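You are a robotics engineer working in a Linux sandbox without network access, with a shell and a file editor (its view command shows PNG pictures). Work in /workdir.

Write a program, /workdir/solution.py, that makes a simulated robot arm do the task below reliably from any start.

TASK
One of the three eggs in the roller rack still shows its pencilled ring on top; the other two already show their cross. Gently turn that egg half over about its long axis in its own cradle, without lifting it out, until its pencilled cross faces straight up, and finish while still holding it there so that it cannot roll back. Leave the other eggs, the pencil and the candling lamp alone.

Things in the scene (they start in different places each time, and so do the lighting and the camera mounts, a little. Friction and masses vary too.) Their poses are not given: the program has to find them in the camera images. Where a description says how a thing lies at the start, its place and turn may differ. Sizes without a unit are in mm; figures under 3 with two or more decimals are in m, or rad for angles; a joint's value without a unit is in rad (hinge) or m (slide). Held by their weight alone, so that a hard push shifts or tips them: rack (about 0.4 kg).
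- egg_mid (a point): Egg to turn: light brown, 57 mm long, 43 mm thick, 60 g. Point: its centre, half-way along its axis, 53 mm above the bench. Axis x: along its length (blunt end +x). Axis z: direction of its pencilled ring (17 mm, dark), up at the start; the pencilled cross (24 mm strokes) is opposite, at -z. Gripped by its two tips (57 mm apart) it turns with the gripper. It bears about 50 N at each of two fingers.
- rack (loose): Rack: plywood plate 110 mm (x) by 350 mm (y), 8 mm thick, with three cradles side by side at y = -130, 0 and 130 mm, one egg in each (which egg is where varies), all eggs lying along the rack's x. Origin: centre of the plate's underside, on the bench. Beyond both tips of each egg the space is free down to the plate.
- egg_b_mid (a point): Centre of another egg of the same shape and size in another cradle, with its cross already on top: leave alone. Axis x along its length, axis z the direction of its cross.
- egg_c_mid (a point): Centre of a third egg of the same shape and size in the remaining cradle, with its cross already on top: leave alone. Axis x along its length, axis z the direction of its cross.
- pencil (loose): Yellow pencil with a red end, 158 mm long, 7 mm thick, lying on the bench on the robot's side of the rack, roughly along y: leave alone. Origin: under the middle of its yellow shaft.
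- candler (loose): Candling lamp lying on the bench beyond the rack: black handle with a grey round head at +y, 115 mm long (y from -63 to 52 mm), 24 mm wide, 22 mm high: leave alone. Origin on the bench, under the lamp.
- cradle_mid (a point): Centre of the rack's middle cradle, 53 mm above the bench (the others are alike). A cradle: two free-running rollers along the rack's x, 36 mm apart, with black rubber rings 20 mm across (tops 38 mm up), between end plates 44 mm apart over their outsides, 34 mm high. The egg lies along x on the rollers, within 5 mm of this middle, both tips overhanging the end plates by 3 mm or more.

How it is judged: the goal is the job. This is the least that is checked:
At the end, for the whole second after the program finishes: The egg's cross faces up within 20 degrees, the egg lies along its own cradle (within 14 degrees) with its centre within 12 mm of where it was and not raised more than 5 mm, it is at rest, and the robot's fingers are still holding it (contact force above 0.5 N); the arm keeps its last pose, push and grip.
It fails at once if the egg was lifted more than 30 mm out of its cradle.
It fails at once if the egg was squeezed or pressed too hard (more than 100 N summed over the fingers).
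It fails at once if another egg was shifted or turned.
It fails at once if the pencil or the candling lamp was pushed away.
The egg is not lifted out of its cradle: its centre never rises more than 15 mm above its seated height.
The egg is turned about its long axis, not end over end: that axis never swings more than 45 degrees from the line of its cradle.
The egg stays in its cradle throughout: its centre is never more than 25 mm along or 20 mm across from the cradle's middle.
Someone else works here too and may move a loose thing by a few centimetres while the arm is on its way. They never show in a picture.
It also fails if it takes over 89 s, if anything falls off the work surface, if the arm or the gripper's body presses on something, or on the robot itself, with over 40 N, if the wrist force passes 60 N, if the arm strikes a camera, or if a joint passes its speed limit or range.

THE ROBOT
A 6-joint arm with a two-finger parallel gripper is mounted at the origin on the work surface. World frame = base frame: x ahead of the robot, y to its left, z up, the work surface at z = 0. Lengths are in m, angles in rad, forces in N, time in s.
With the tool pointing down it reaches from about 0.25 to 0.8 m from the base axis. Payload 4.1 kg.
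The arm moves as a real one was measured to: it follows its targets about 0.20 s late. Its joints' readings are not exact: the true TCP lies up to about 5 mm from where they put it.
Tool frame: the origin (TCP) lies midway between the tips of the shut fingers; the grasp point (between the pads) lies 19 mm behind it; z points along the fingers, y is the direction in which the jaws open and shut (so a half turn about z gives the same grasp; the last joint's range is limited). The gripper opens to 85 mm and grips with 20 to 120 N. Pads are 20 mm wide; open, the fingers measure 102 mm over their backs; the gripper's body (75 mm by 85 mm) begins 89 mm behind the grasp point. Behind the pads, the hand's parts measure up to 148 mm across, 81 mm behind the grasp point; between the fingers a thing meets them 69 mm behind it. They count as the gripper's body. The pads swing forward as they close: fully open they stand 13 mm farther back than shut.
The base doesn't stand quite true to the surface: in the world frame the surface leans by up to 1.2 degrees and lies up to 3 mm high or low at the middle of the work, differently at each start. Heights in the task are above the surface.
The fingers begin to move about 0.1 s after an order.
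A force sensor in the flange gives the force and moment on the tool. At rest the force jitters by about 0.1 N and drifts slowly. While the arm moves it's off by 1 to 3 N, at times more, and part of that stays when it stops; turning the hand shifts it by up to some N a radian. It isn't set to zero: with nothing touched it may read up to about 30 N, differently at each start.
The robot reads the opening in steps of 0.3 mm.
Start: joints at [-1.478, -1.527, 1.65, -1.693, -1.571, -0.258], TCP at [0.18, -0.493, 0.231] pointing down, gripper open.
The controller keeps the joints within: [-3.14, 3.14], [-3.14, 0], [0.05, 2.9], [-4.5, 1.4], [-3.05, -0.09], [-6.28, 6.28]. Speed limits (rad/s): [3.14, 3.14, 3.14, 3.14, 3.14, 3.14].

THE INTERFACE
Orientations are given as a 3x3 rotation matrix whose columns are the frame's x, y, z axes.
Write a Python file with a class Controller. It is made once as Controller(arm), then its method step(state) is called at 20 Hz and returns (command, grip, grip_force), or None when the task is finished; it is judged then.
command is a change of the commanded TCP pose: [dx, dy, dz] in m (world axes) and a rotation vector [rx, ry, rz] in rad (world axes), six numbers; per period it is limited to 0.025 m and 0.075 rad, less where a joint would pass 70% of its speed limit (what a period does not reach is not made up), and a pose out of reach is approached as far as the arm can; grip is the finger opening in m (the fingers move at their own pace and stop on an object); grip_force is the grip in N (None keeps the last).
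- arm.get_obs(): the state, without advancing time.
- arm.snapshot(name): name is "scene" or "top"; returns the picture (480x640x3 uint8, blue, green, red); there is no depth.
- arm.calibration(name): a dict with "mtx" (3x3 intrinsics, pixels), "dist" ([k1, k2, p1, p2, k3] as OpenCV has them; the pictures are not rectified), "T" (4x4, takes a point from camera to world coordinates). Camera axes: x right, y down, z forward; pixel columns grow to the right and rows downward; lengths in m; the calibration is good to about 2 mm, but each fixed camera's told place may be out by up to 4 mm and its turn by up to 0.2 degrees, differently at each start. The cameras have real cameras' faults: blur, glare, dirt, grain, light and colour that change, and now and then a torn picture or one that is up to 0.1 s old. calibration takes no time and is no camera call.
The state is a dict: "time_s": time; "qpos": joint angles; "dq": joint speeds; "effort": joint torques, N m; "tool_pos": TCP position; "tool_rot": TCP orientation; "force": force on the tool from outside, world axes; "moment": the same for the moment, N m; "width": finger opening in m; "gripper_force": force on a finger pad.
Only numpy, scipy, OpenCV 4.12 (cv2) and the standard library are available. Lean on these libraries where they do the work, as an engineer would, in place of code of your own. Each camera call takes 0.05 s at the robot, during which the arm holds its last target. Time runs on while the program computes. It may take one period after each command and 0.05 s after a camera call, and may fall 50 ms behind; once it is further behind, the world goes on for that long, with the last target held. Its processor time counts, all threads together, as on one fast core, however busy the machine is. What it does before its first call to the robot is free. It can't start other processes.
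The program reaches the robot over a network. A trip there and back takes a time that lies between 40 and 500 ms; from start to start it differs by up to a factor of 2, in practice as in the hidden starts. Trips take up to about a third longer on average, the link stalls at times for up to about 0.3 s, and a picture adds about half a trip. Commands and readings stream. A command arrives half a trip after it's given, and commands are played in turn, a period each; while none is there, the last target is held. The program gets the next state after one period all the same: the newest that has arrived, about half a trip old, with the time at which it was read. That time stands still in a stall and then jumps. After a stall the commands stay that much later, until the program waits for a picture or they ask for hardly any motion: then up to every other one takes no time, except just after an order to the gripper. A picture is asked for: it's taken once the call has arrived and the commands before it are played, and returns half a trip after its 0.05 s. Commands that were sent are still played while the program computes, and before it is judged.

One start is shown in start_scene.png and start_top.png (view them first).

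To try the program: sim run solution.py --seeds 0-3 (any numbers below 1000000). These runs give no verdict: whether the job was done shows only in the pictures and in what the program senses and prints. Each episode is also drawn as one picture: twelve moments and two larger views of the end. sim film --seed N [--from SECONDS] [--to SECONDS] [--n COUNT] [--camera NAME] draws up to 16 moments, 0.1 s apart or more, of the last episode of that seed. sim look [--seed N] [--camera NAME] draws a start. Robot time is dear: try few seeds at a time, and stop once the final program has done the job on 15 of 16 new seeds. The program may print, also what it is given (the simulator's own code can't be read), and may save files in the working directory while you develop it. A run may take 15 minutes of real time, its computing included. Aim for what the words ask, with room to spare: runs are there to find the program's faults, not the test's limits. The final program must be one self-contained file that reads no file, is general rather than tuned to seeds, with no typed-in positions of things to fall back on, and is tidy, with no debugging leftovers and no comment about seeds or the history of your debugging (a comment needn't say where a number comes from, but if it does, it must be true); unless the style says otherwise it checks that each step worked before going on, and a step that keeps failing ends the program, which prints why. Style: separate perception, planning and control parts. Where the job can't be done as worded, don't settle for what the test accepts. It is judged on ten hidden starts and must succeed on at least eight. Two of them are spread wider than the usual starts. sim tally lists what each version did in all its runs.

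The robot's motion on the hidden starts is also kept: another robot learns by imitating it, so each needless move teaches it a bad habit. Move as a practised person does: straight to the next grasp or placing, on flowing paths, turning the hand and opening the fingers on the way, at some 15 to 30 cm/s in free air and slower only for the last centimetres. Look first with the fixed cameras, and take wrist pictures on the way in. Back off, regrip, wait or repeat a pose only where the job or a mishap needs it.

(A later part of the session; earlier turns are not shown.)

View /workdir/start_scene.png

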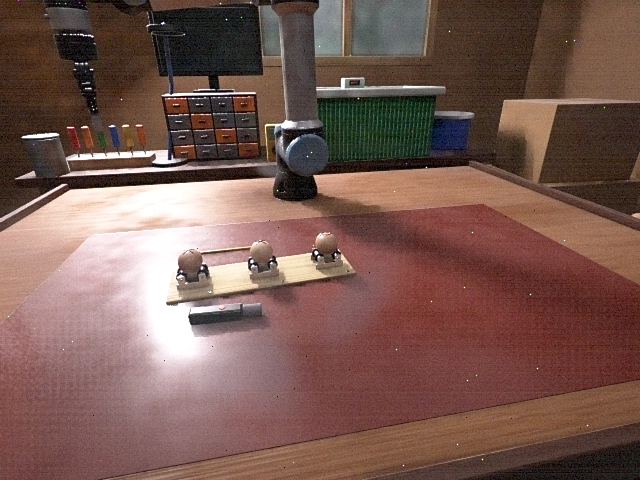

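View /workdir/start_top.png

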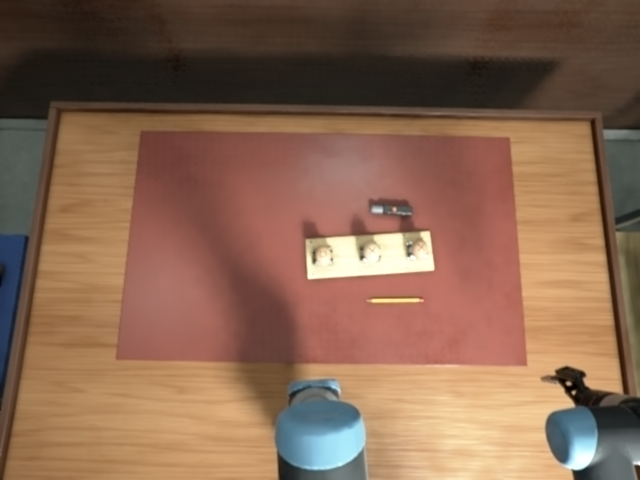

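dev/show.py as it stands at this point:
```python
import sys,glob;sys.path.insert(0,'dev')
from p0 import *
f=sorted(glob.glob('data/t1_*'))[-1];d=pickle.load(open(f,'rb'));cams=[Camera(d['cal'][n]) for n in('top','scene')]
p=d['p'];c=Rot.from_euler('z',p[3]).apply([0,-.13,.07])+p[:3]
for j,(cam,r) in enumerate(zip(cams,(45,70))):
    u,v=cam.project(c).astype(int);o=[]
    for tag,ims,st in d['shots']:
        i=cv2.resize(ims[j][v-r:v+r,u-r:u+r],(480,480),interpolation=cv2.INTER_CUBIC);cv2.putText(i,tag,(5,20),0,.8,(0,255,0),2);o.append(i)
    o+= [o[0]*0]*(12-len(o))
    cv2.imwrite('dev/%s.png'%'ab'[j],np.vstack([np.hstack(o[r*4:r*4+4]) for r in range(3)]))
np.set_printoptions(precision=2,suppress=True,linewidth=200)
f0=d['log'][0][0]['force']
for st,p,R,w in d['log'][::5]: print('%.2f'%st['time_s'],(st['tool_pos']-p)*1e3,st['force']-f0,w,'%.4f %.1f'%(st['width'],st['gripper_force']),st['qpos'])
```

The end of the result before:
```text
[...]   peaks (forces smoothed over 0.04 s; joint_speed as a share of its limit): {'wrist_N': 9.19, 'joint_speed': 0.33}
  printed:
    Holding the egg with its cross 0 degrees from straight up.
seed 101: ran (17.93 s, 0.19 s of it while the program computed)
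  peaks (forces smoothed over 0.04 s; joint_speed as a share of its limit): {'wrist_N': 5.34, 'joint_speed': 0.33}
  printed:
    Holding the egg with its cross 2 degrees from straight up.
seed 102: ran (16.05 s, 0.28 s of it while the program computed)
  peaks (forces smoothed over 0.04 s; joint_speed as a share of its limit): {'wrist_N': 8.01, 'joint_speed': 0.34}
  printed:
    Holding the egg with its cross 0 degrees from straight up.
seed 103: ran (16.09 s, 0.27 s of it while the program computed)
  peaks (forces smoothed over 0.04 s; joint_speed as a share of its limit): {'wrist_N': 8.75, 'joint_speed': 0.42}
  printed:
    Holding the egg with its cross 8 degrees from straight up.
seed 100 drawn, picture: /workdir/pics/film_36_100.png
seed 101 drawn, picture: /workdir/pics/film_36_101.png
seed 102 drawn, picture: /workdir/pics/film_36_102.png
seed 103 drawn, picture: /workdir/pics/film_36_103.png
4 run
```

```bash
cd /workdir; sim run solution.py --seeds 104-107 | grep -v drawn; sim run solution.py --seeds 108-111 | grep -v drawn
```

```text
seed 104: ran (16.71 s, 0.25 s of it while the program computed)
  peaks (forces smoothed over 0.04 s; joint_speed as a share of its limit): {'wrist_N': 4.72, 'joint_speed': 0.33}
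  printed:
    Holding the egg with its cross 2 degrees from straight up.
seed 105: ran (17.68 s, 0.26 s of it while the program computed)
  peaks (forces smoothed over 0.04 s; joint_speed as a share of its limit): {'wrist_N': 7.6, 'joint_speed': 0.33}
  printed:
    Holding the egg with its cross 6 degrees from straight up.
seed 106: ran (16.89 s, 0.28 s of it while the program computed)
  peaks (forces smoothed over 0.04 s; joint_speed as a share of its limit): {'wrist_N': 4.28, 'joint_speed': 0.34}
  printed:
    Holding the egg with its cross 2 degrees from straight up.
seed 107: ran (16.27 s, 0.21 s of it while the program computed)
  peaks (forces smoothed over 0.04 s; joint_speed as a share of its limit): {'wrist_N': 6.91, 'joint_speed': 0.33}
  printed:
    Holding the egg with its cross 8 degrees from straight up.
4 run
seed 108: ran (17.44 s, 0.24 s of it while the program computed)
  peaks (forces smoothed over 0.04 s; joint_speed as a share of its limit): {'wrist_N': 7.49, 'joint_speed': 0.33}
  printed:
    Holding the egg with its cross 0 degrees from straight up.
seed 109: ran (16.8 s, 0.25 s of it while the program computed)
  peaks (forces smoothed over 0.04 s; joint_speed as a share of its limit): {'wrist_N': 5.23, 'joint_speed': 0.33}
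  printed:
    Holding the egg with its cross 2 degrees from straight up.
seed 110: ran (16.65 s, 0.19 s of it while the program computed)
  peaks (forces smoothed over 0.04 s; joint_speed as a share of its limit): {'wrist_N': 9.67, 'joint_speed': 0.34}
  printed:
    Holding the egg with its cross 2 degrees from straight up.
seed 111: ran (16.16 s, 0.23 s of it while the program computed)
  peaks (forces smoothed over 0.04 s; joint_speed as a share of its limit): {'wrist_N': 6.62, 'joint_speed': 0.34}
  printed:
    Holding the egg with its cross 2 degrees from straight up.
4 run
```

```bash
cd /workdir; sim run solution.py --seeds 112-115 | grep -v drawn; python3 - <<'E'
import cv2,glob,numpy as np
c=[]
for s in range(100,116):
    im=cv2.imread(sorted(glob.glob(f'pics/film_*_{s}.png'))[-1]);end=im[675:,600:];st=cv2.resize(im[:225,:300],(600,450))
    f=cv2.GaussianBlur(end,(0,0),2).astype(np.float32);m=((f[...,1]-f[...,0]>22)&(f[...,2]-f[...,1]<30)&(f[...,1]>110)).astype(np.float32);m[:185]=0;m[380:]=0
    _,_,_,(u,v)=cv2.minMaxLoc(cv2.blur(m,(170,40)))
    i=cv2.resize(cv2.getRectSubPix(end,(270,130),(u,v-15)),(945,455),interpolation=cv2.INTER_CUBIC);cv2.putText(i,str(s),(5,30),0,1,(0,255,0),2);c.append(i)
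for p in(0,1):cv2.imwrite('dev/%s.png'%'ab'[p],np.vstack([np.hstack(c[p*8+r*2:p*8+r*2+2]) for r in range(4)]))
E
```

View /workdir/dev/a.png

View /workdir/dev/b.png

```text
seed 112: ran (16.68 s, 0.13 s of it while the program computed)
  peaks (forces smoothed over 0.04 s; joint_speed as a share of its limit): {'wrist_N': 7.88, 'joint_speed': 0.33}
  printed:
    Holding the egg with its cross 4 degrees from straight up.
seed 113: ran (16.38 s, 0.19 s of it while the program computed)
  peaks (forces smoothed over 0.04 s; joint_speed as a share of its limit): {'wrist_N': 6.09, 'joint_speed': 0.33}
  printed:
    Holding the egg with its cross 2 degrees from straight up.
seed 114: ran (16.67 s, 0.21 s of it while the program computed)
  peaks (forces smoothed over 0.04 s; joint_speed as a share of its limit): {'wrist_N': 4.61, 'joint_speed': 0.33}
  printed:
    Holding the egg with its cross 2 degrees from straight up.
seed 115: ran (16.41 s, 0.24 s of it while the program computed)
  peaks (forces smoothed over 0.04 s; joint_speed as a share of its limit): {'wrist_N': 7.99, 'joint_speed': 0.34}
  printed:
    Holding the egg with its cross 2 degrees from straight up.
4 run
```

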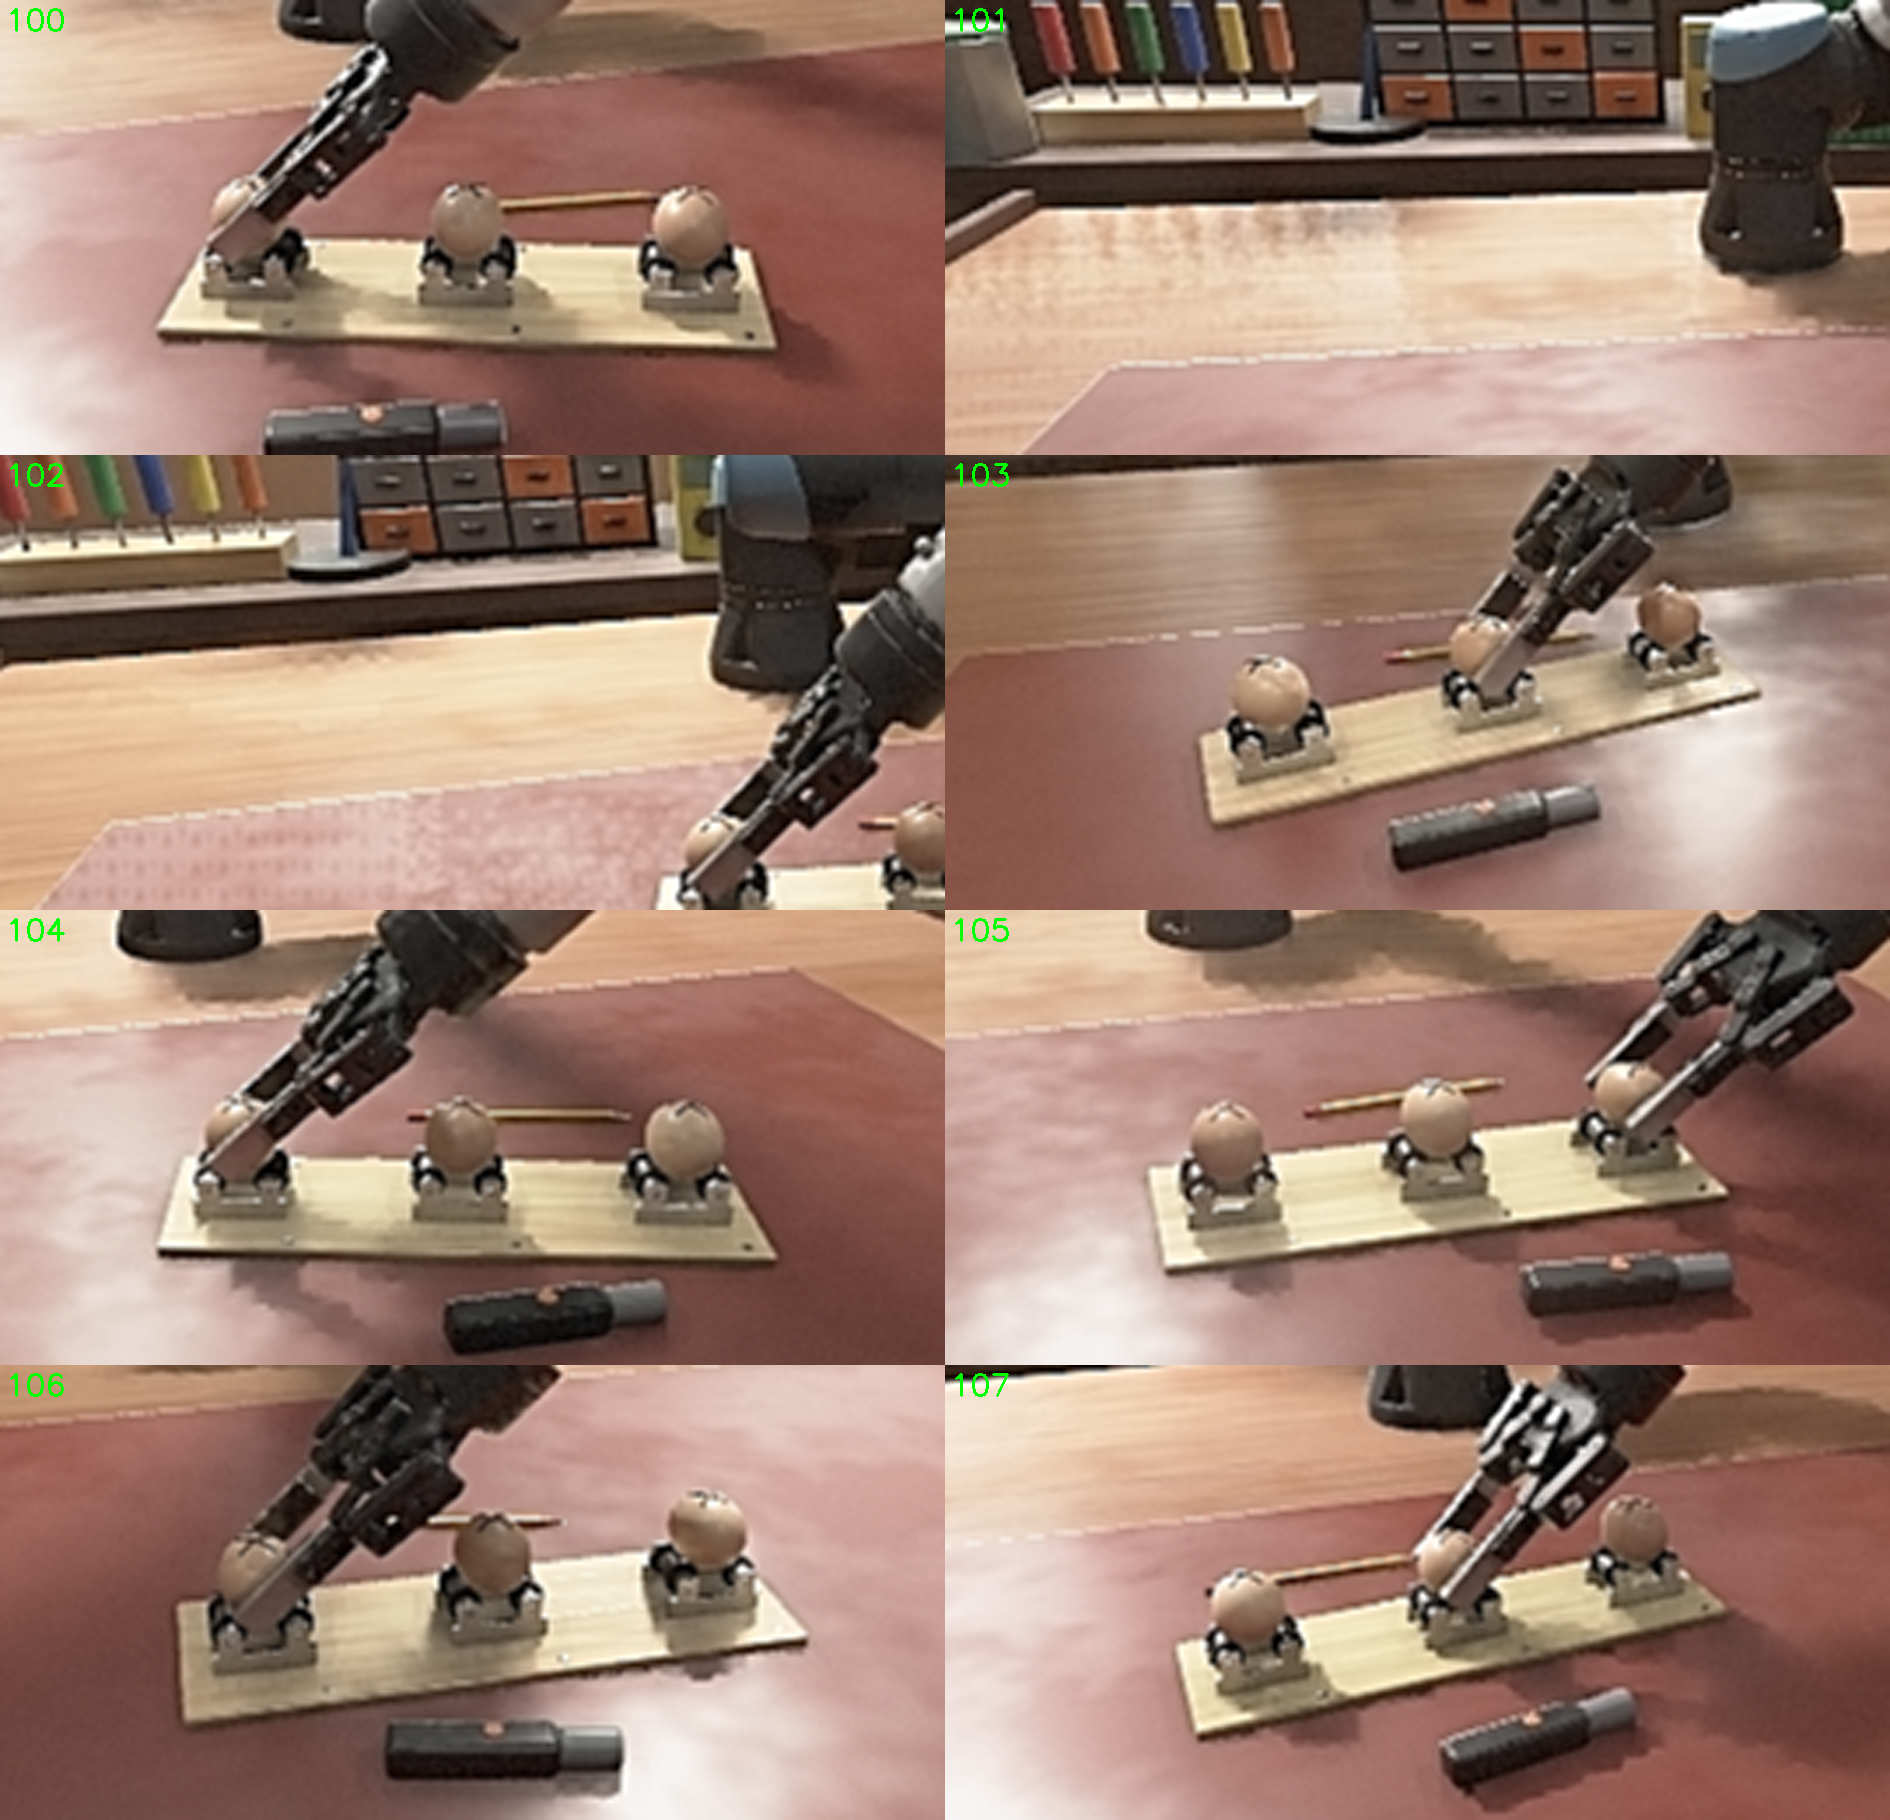

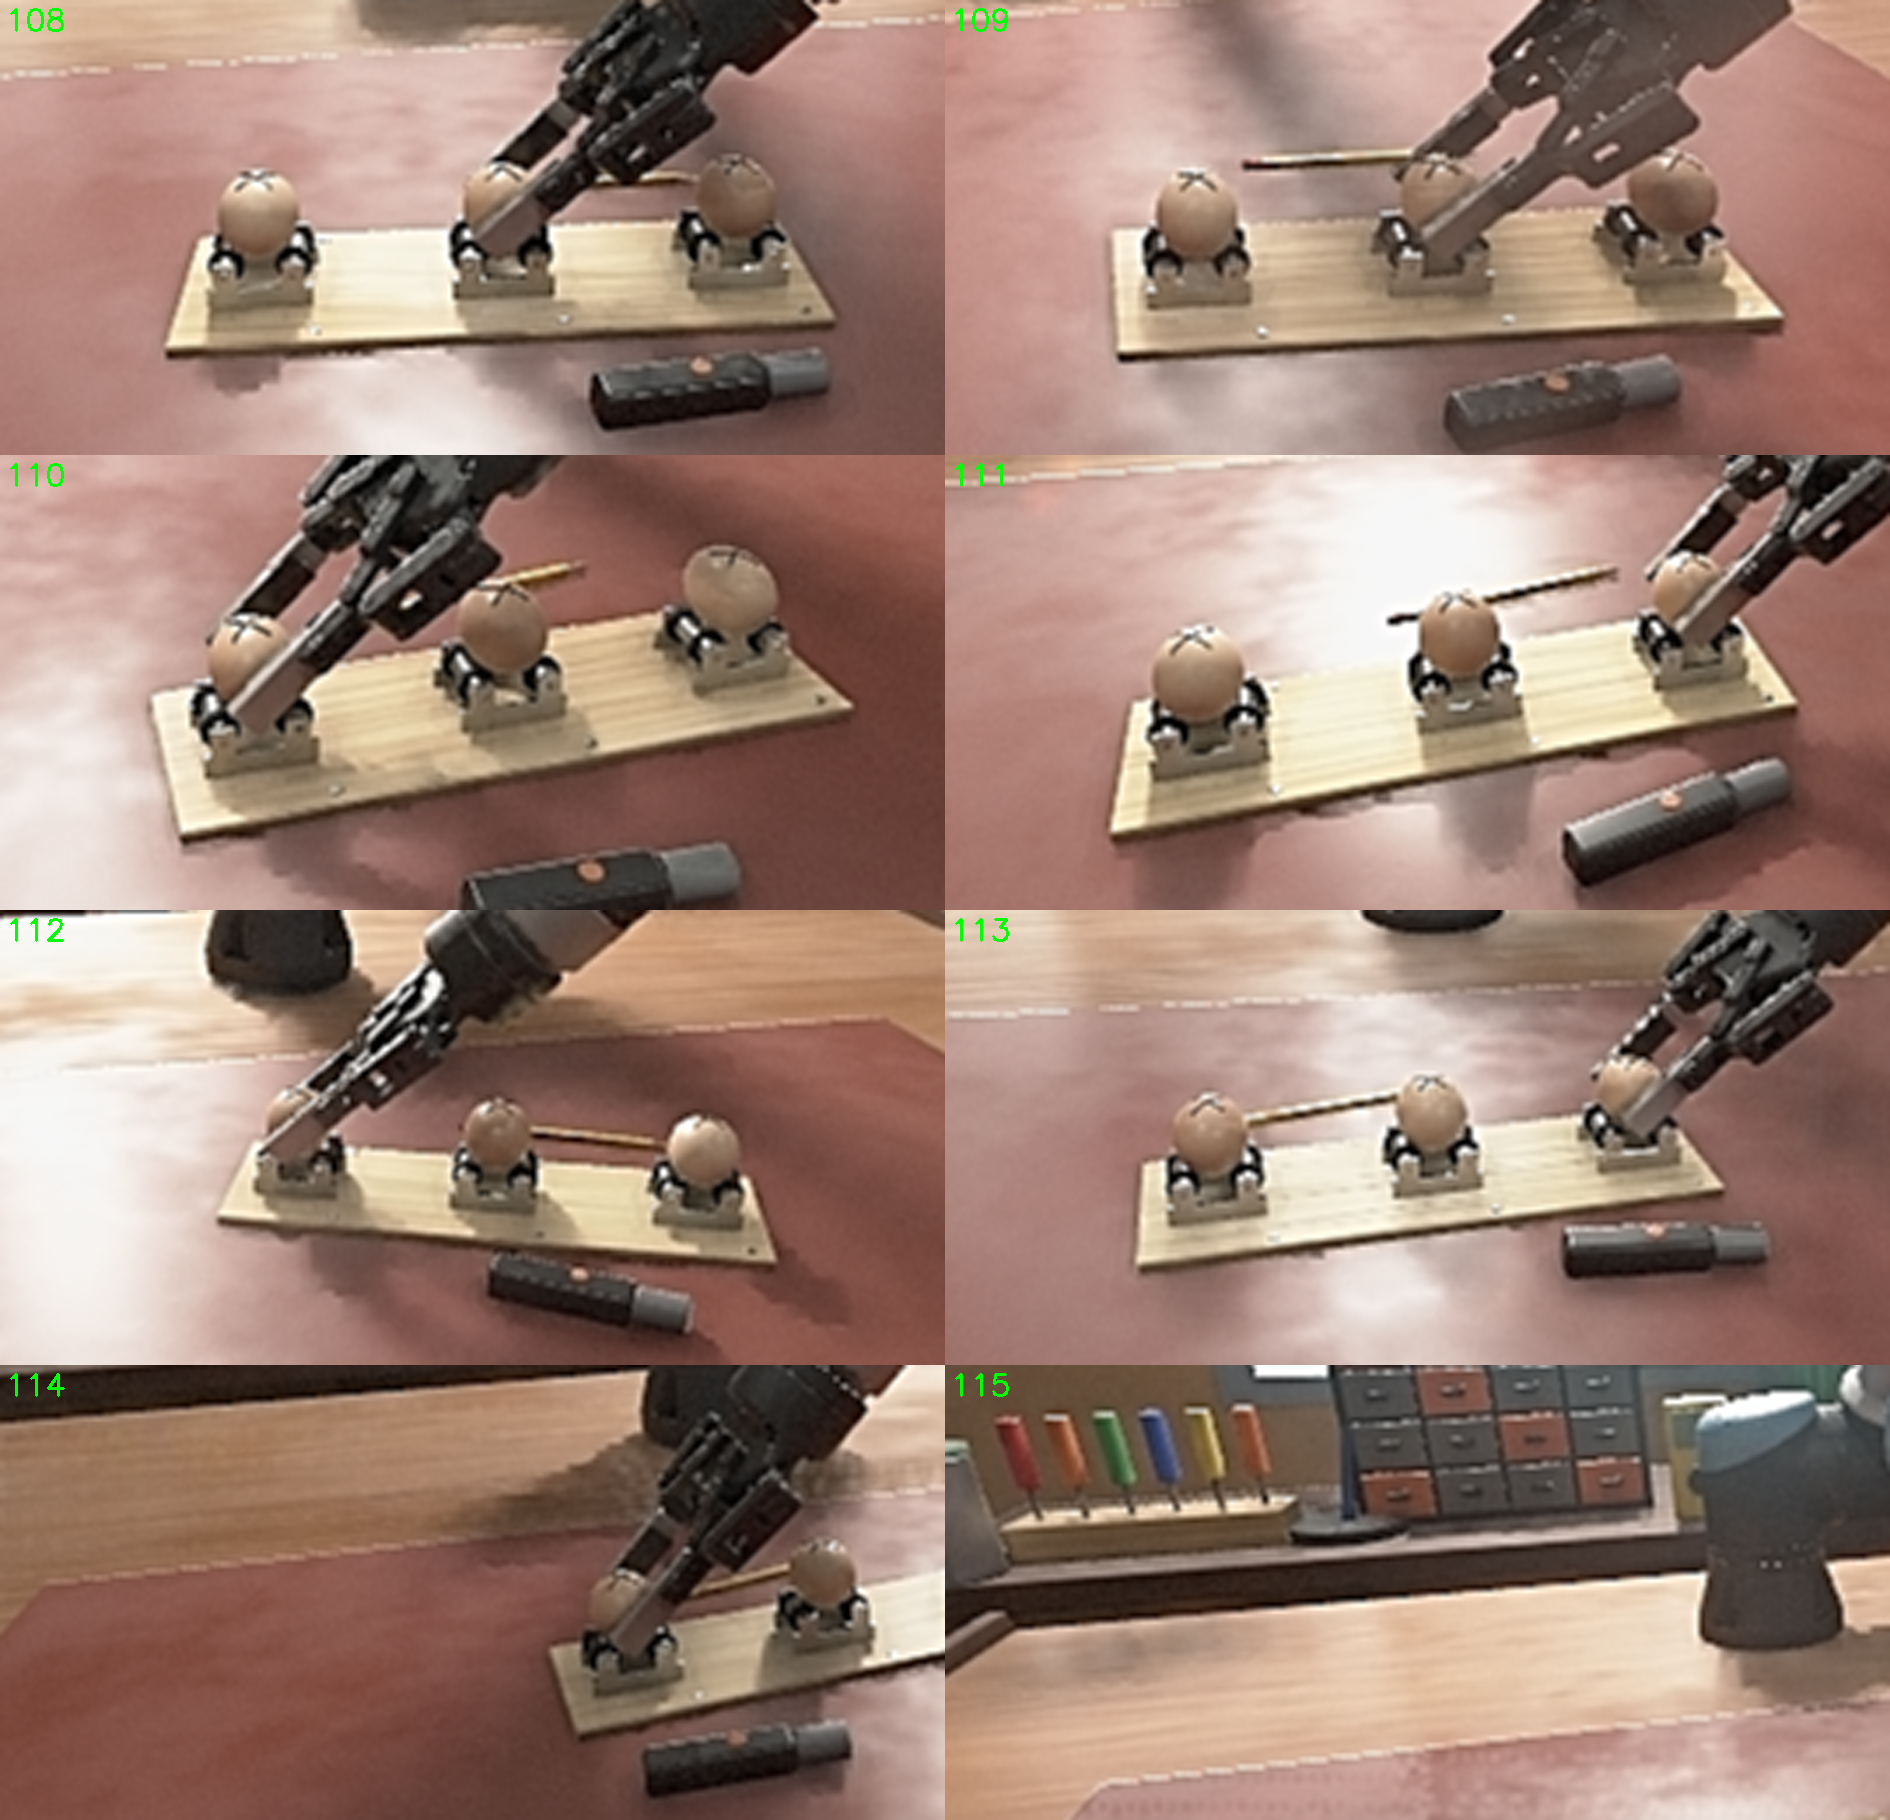

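```bash
cd /workdir; python3 - <<'E'
import cv2,glob,numpy as np
c=[];o=[]
for s in range(100,116):
    im=cv2.imread(sorted(glob.glob(f'pics/film_*_{s}.png'))[-1]);end=im[675:,600:]
    if s in(101,102,114,115):
        i=cv2.resize(end[170:350,170:500],(945,515),interpolation=cv2.INTER_CUBIC);cv2.putText(i,str(s),(5,30),0,1,(0,255,0),2);c.append(i)
    a,b=[cv2.resize(x[80:200,50:270].mean(2),(470,256),interpolation=cv2.INTER_CUBIC) for x in(im[:225,:300],im[450:675,900:])];o.append(np.dstack([a,a,b]).clip(0,255).astype(np.uint8))
cv2.imwrite('dev/a.png',np.vstack([np.hstack(c[:2]),np.hstack(c[2:])]));cv2.imwrite('dev/b.png',np.vstack([np.hstack(o[r*4:r*4+4]) for r in range(4)]))
E
sim tally; grep -n "open(\|pickle\|seed" solution.py; awk 'length>120' solution.py
```

View /workdir/dev/a.png

View /workdir/dev/b.png

```text
version 1, dev/grab.py: 2 runs, on seeds 0-1; peak wrist force 0 N, highest fall 0 mm
version 2, dev/t1.py: 1 runs, on seeds 0; peak wrist force 2 N, highest fall 3 mm
version 3, dev/t2.py: 4 runs, on seeds 1-4; peak wrist force 6 N, highest fall 0 mm
version 4, dev/t3.py: 6 runs, on seeds 5-10; peak wrist force 20 N, highest fall 6 mm
version 5, dev/t3.py: 4 runs, on seeds 8-9,11-12; peak wrist force 30 N, highest fall 0 mm
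version 6, dev/t3.py: 6 runs, on seeds 11,13-17; peak wrist force 6 N, highest fall 0 mm
version 7, dev/t3.py: 6 runs, on seeds 15,18-22; peak wrist force 7 N, highest fall 0 mm
version 8, dev/inj_moved.py: 1 runs, on seeds 23; peak wrist force 7 N, highest fall 0 mm
version 9, dev/inj_far.py: 1 runs, on seeds 43; peak wrist force 9 N, highest fall 0 mm
version 10, dev/inj_three.py: 1 runs, on seeds 4; peak wrist force 5 N, highest fall 0 mm
version 11, solution.py as it stands: 16 runs, on seeds 100-115; peak wrist force 10 N, highest fall 0 mm
```

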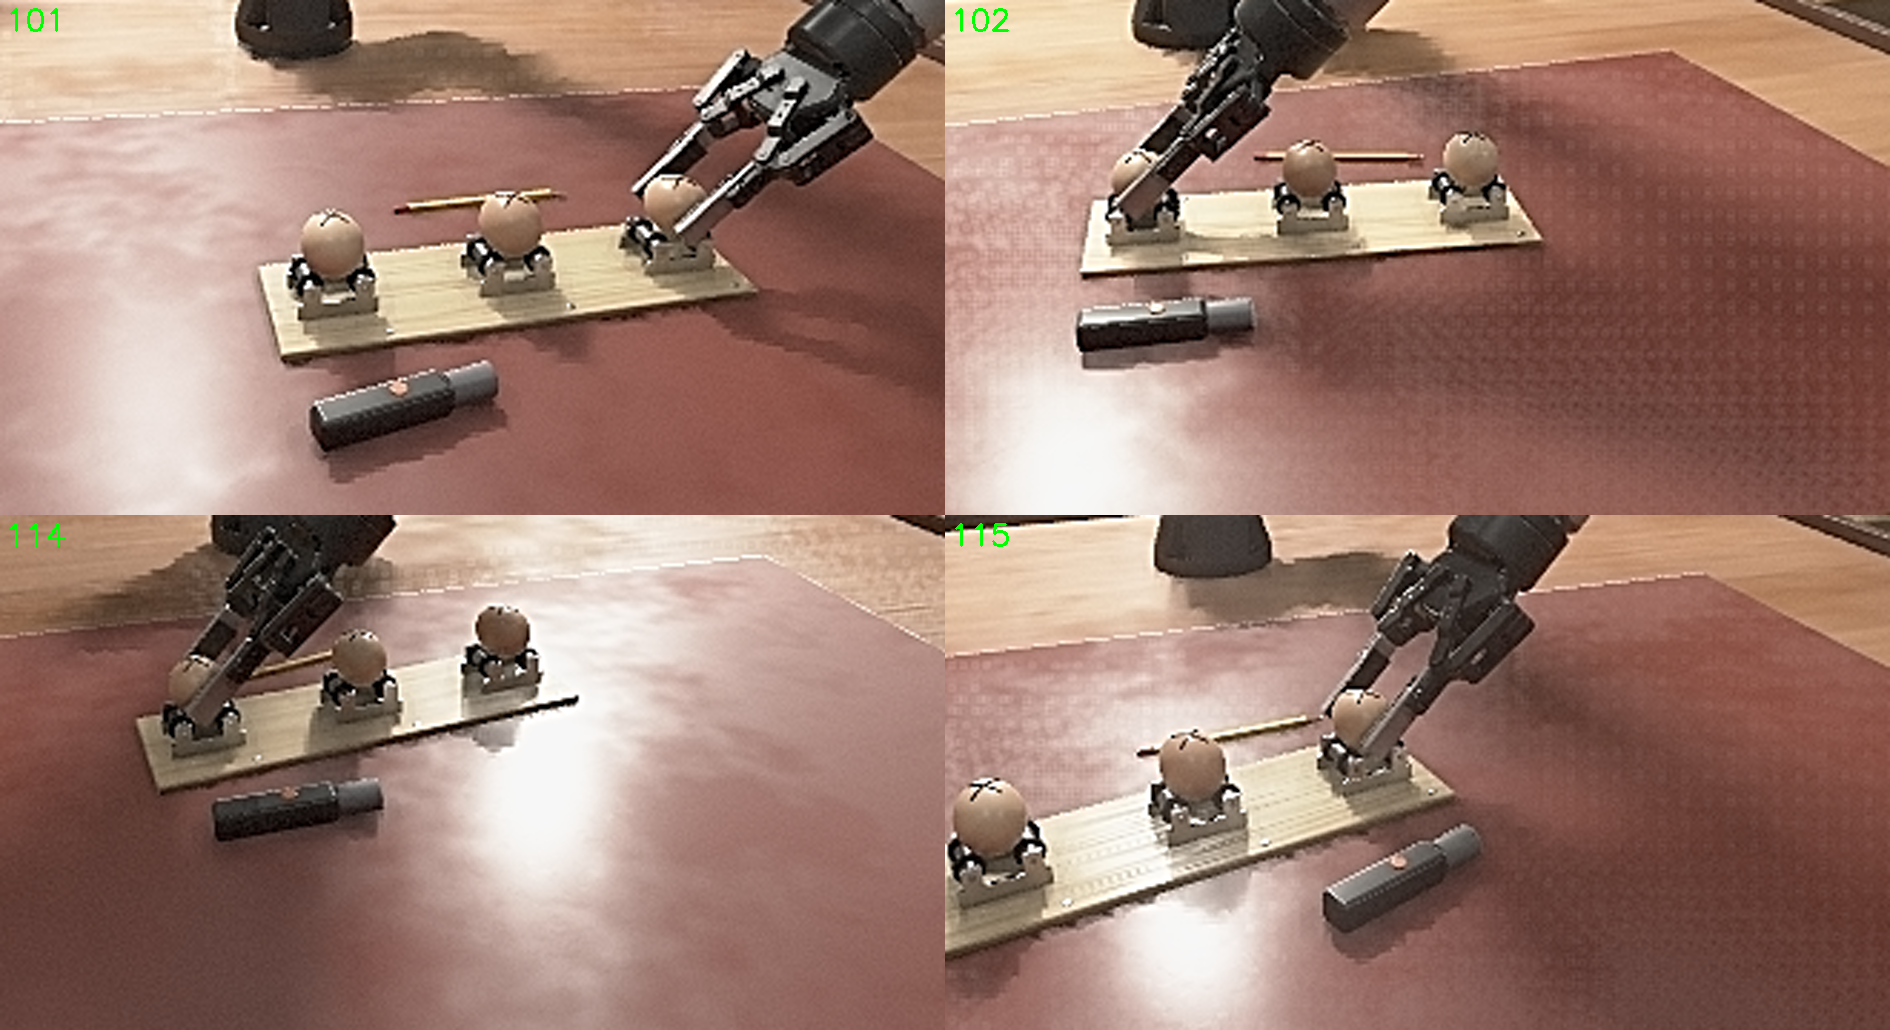

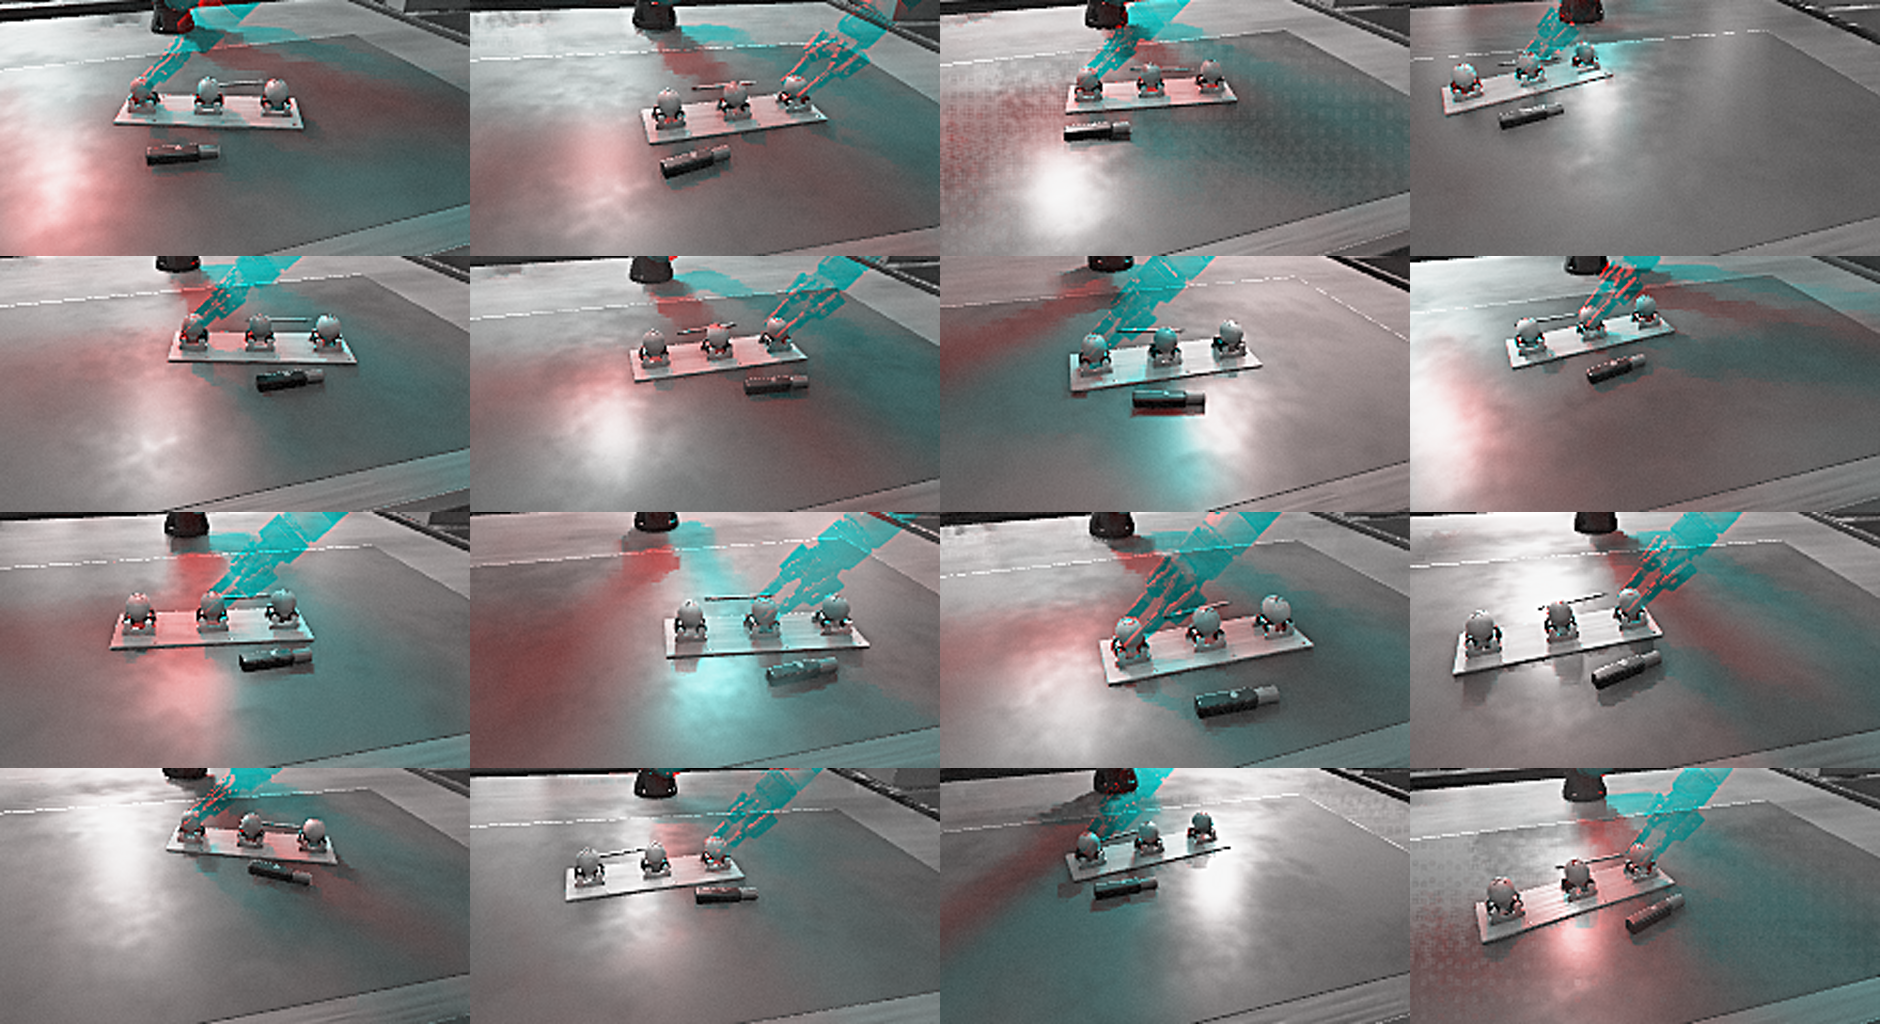

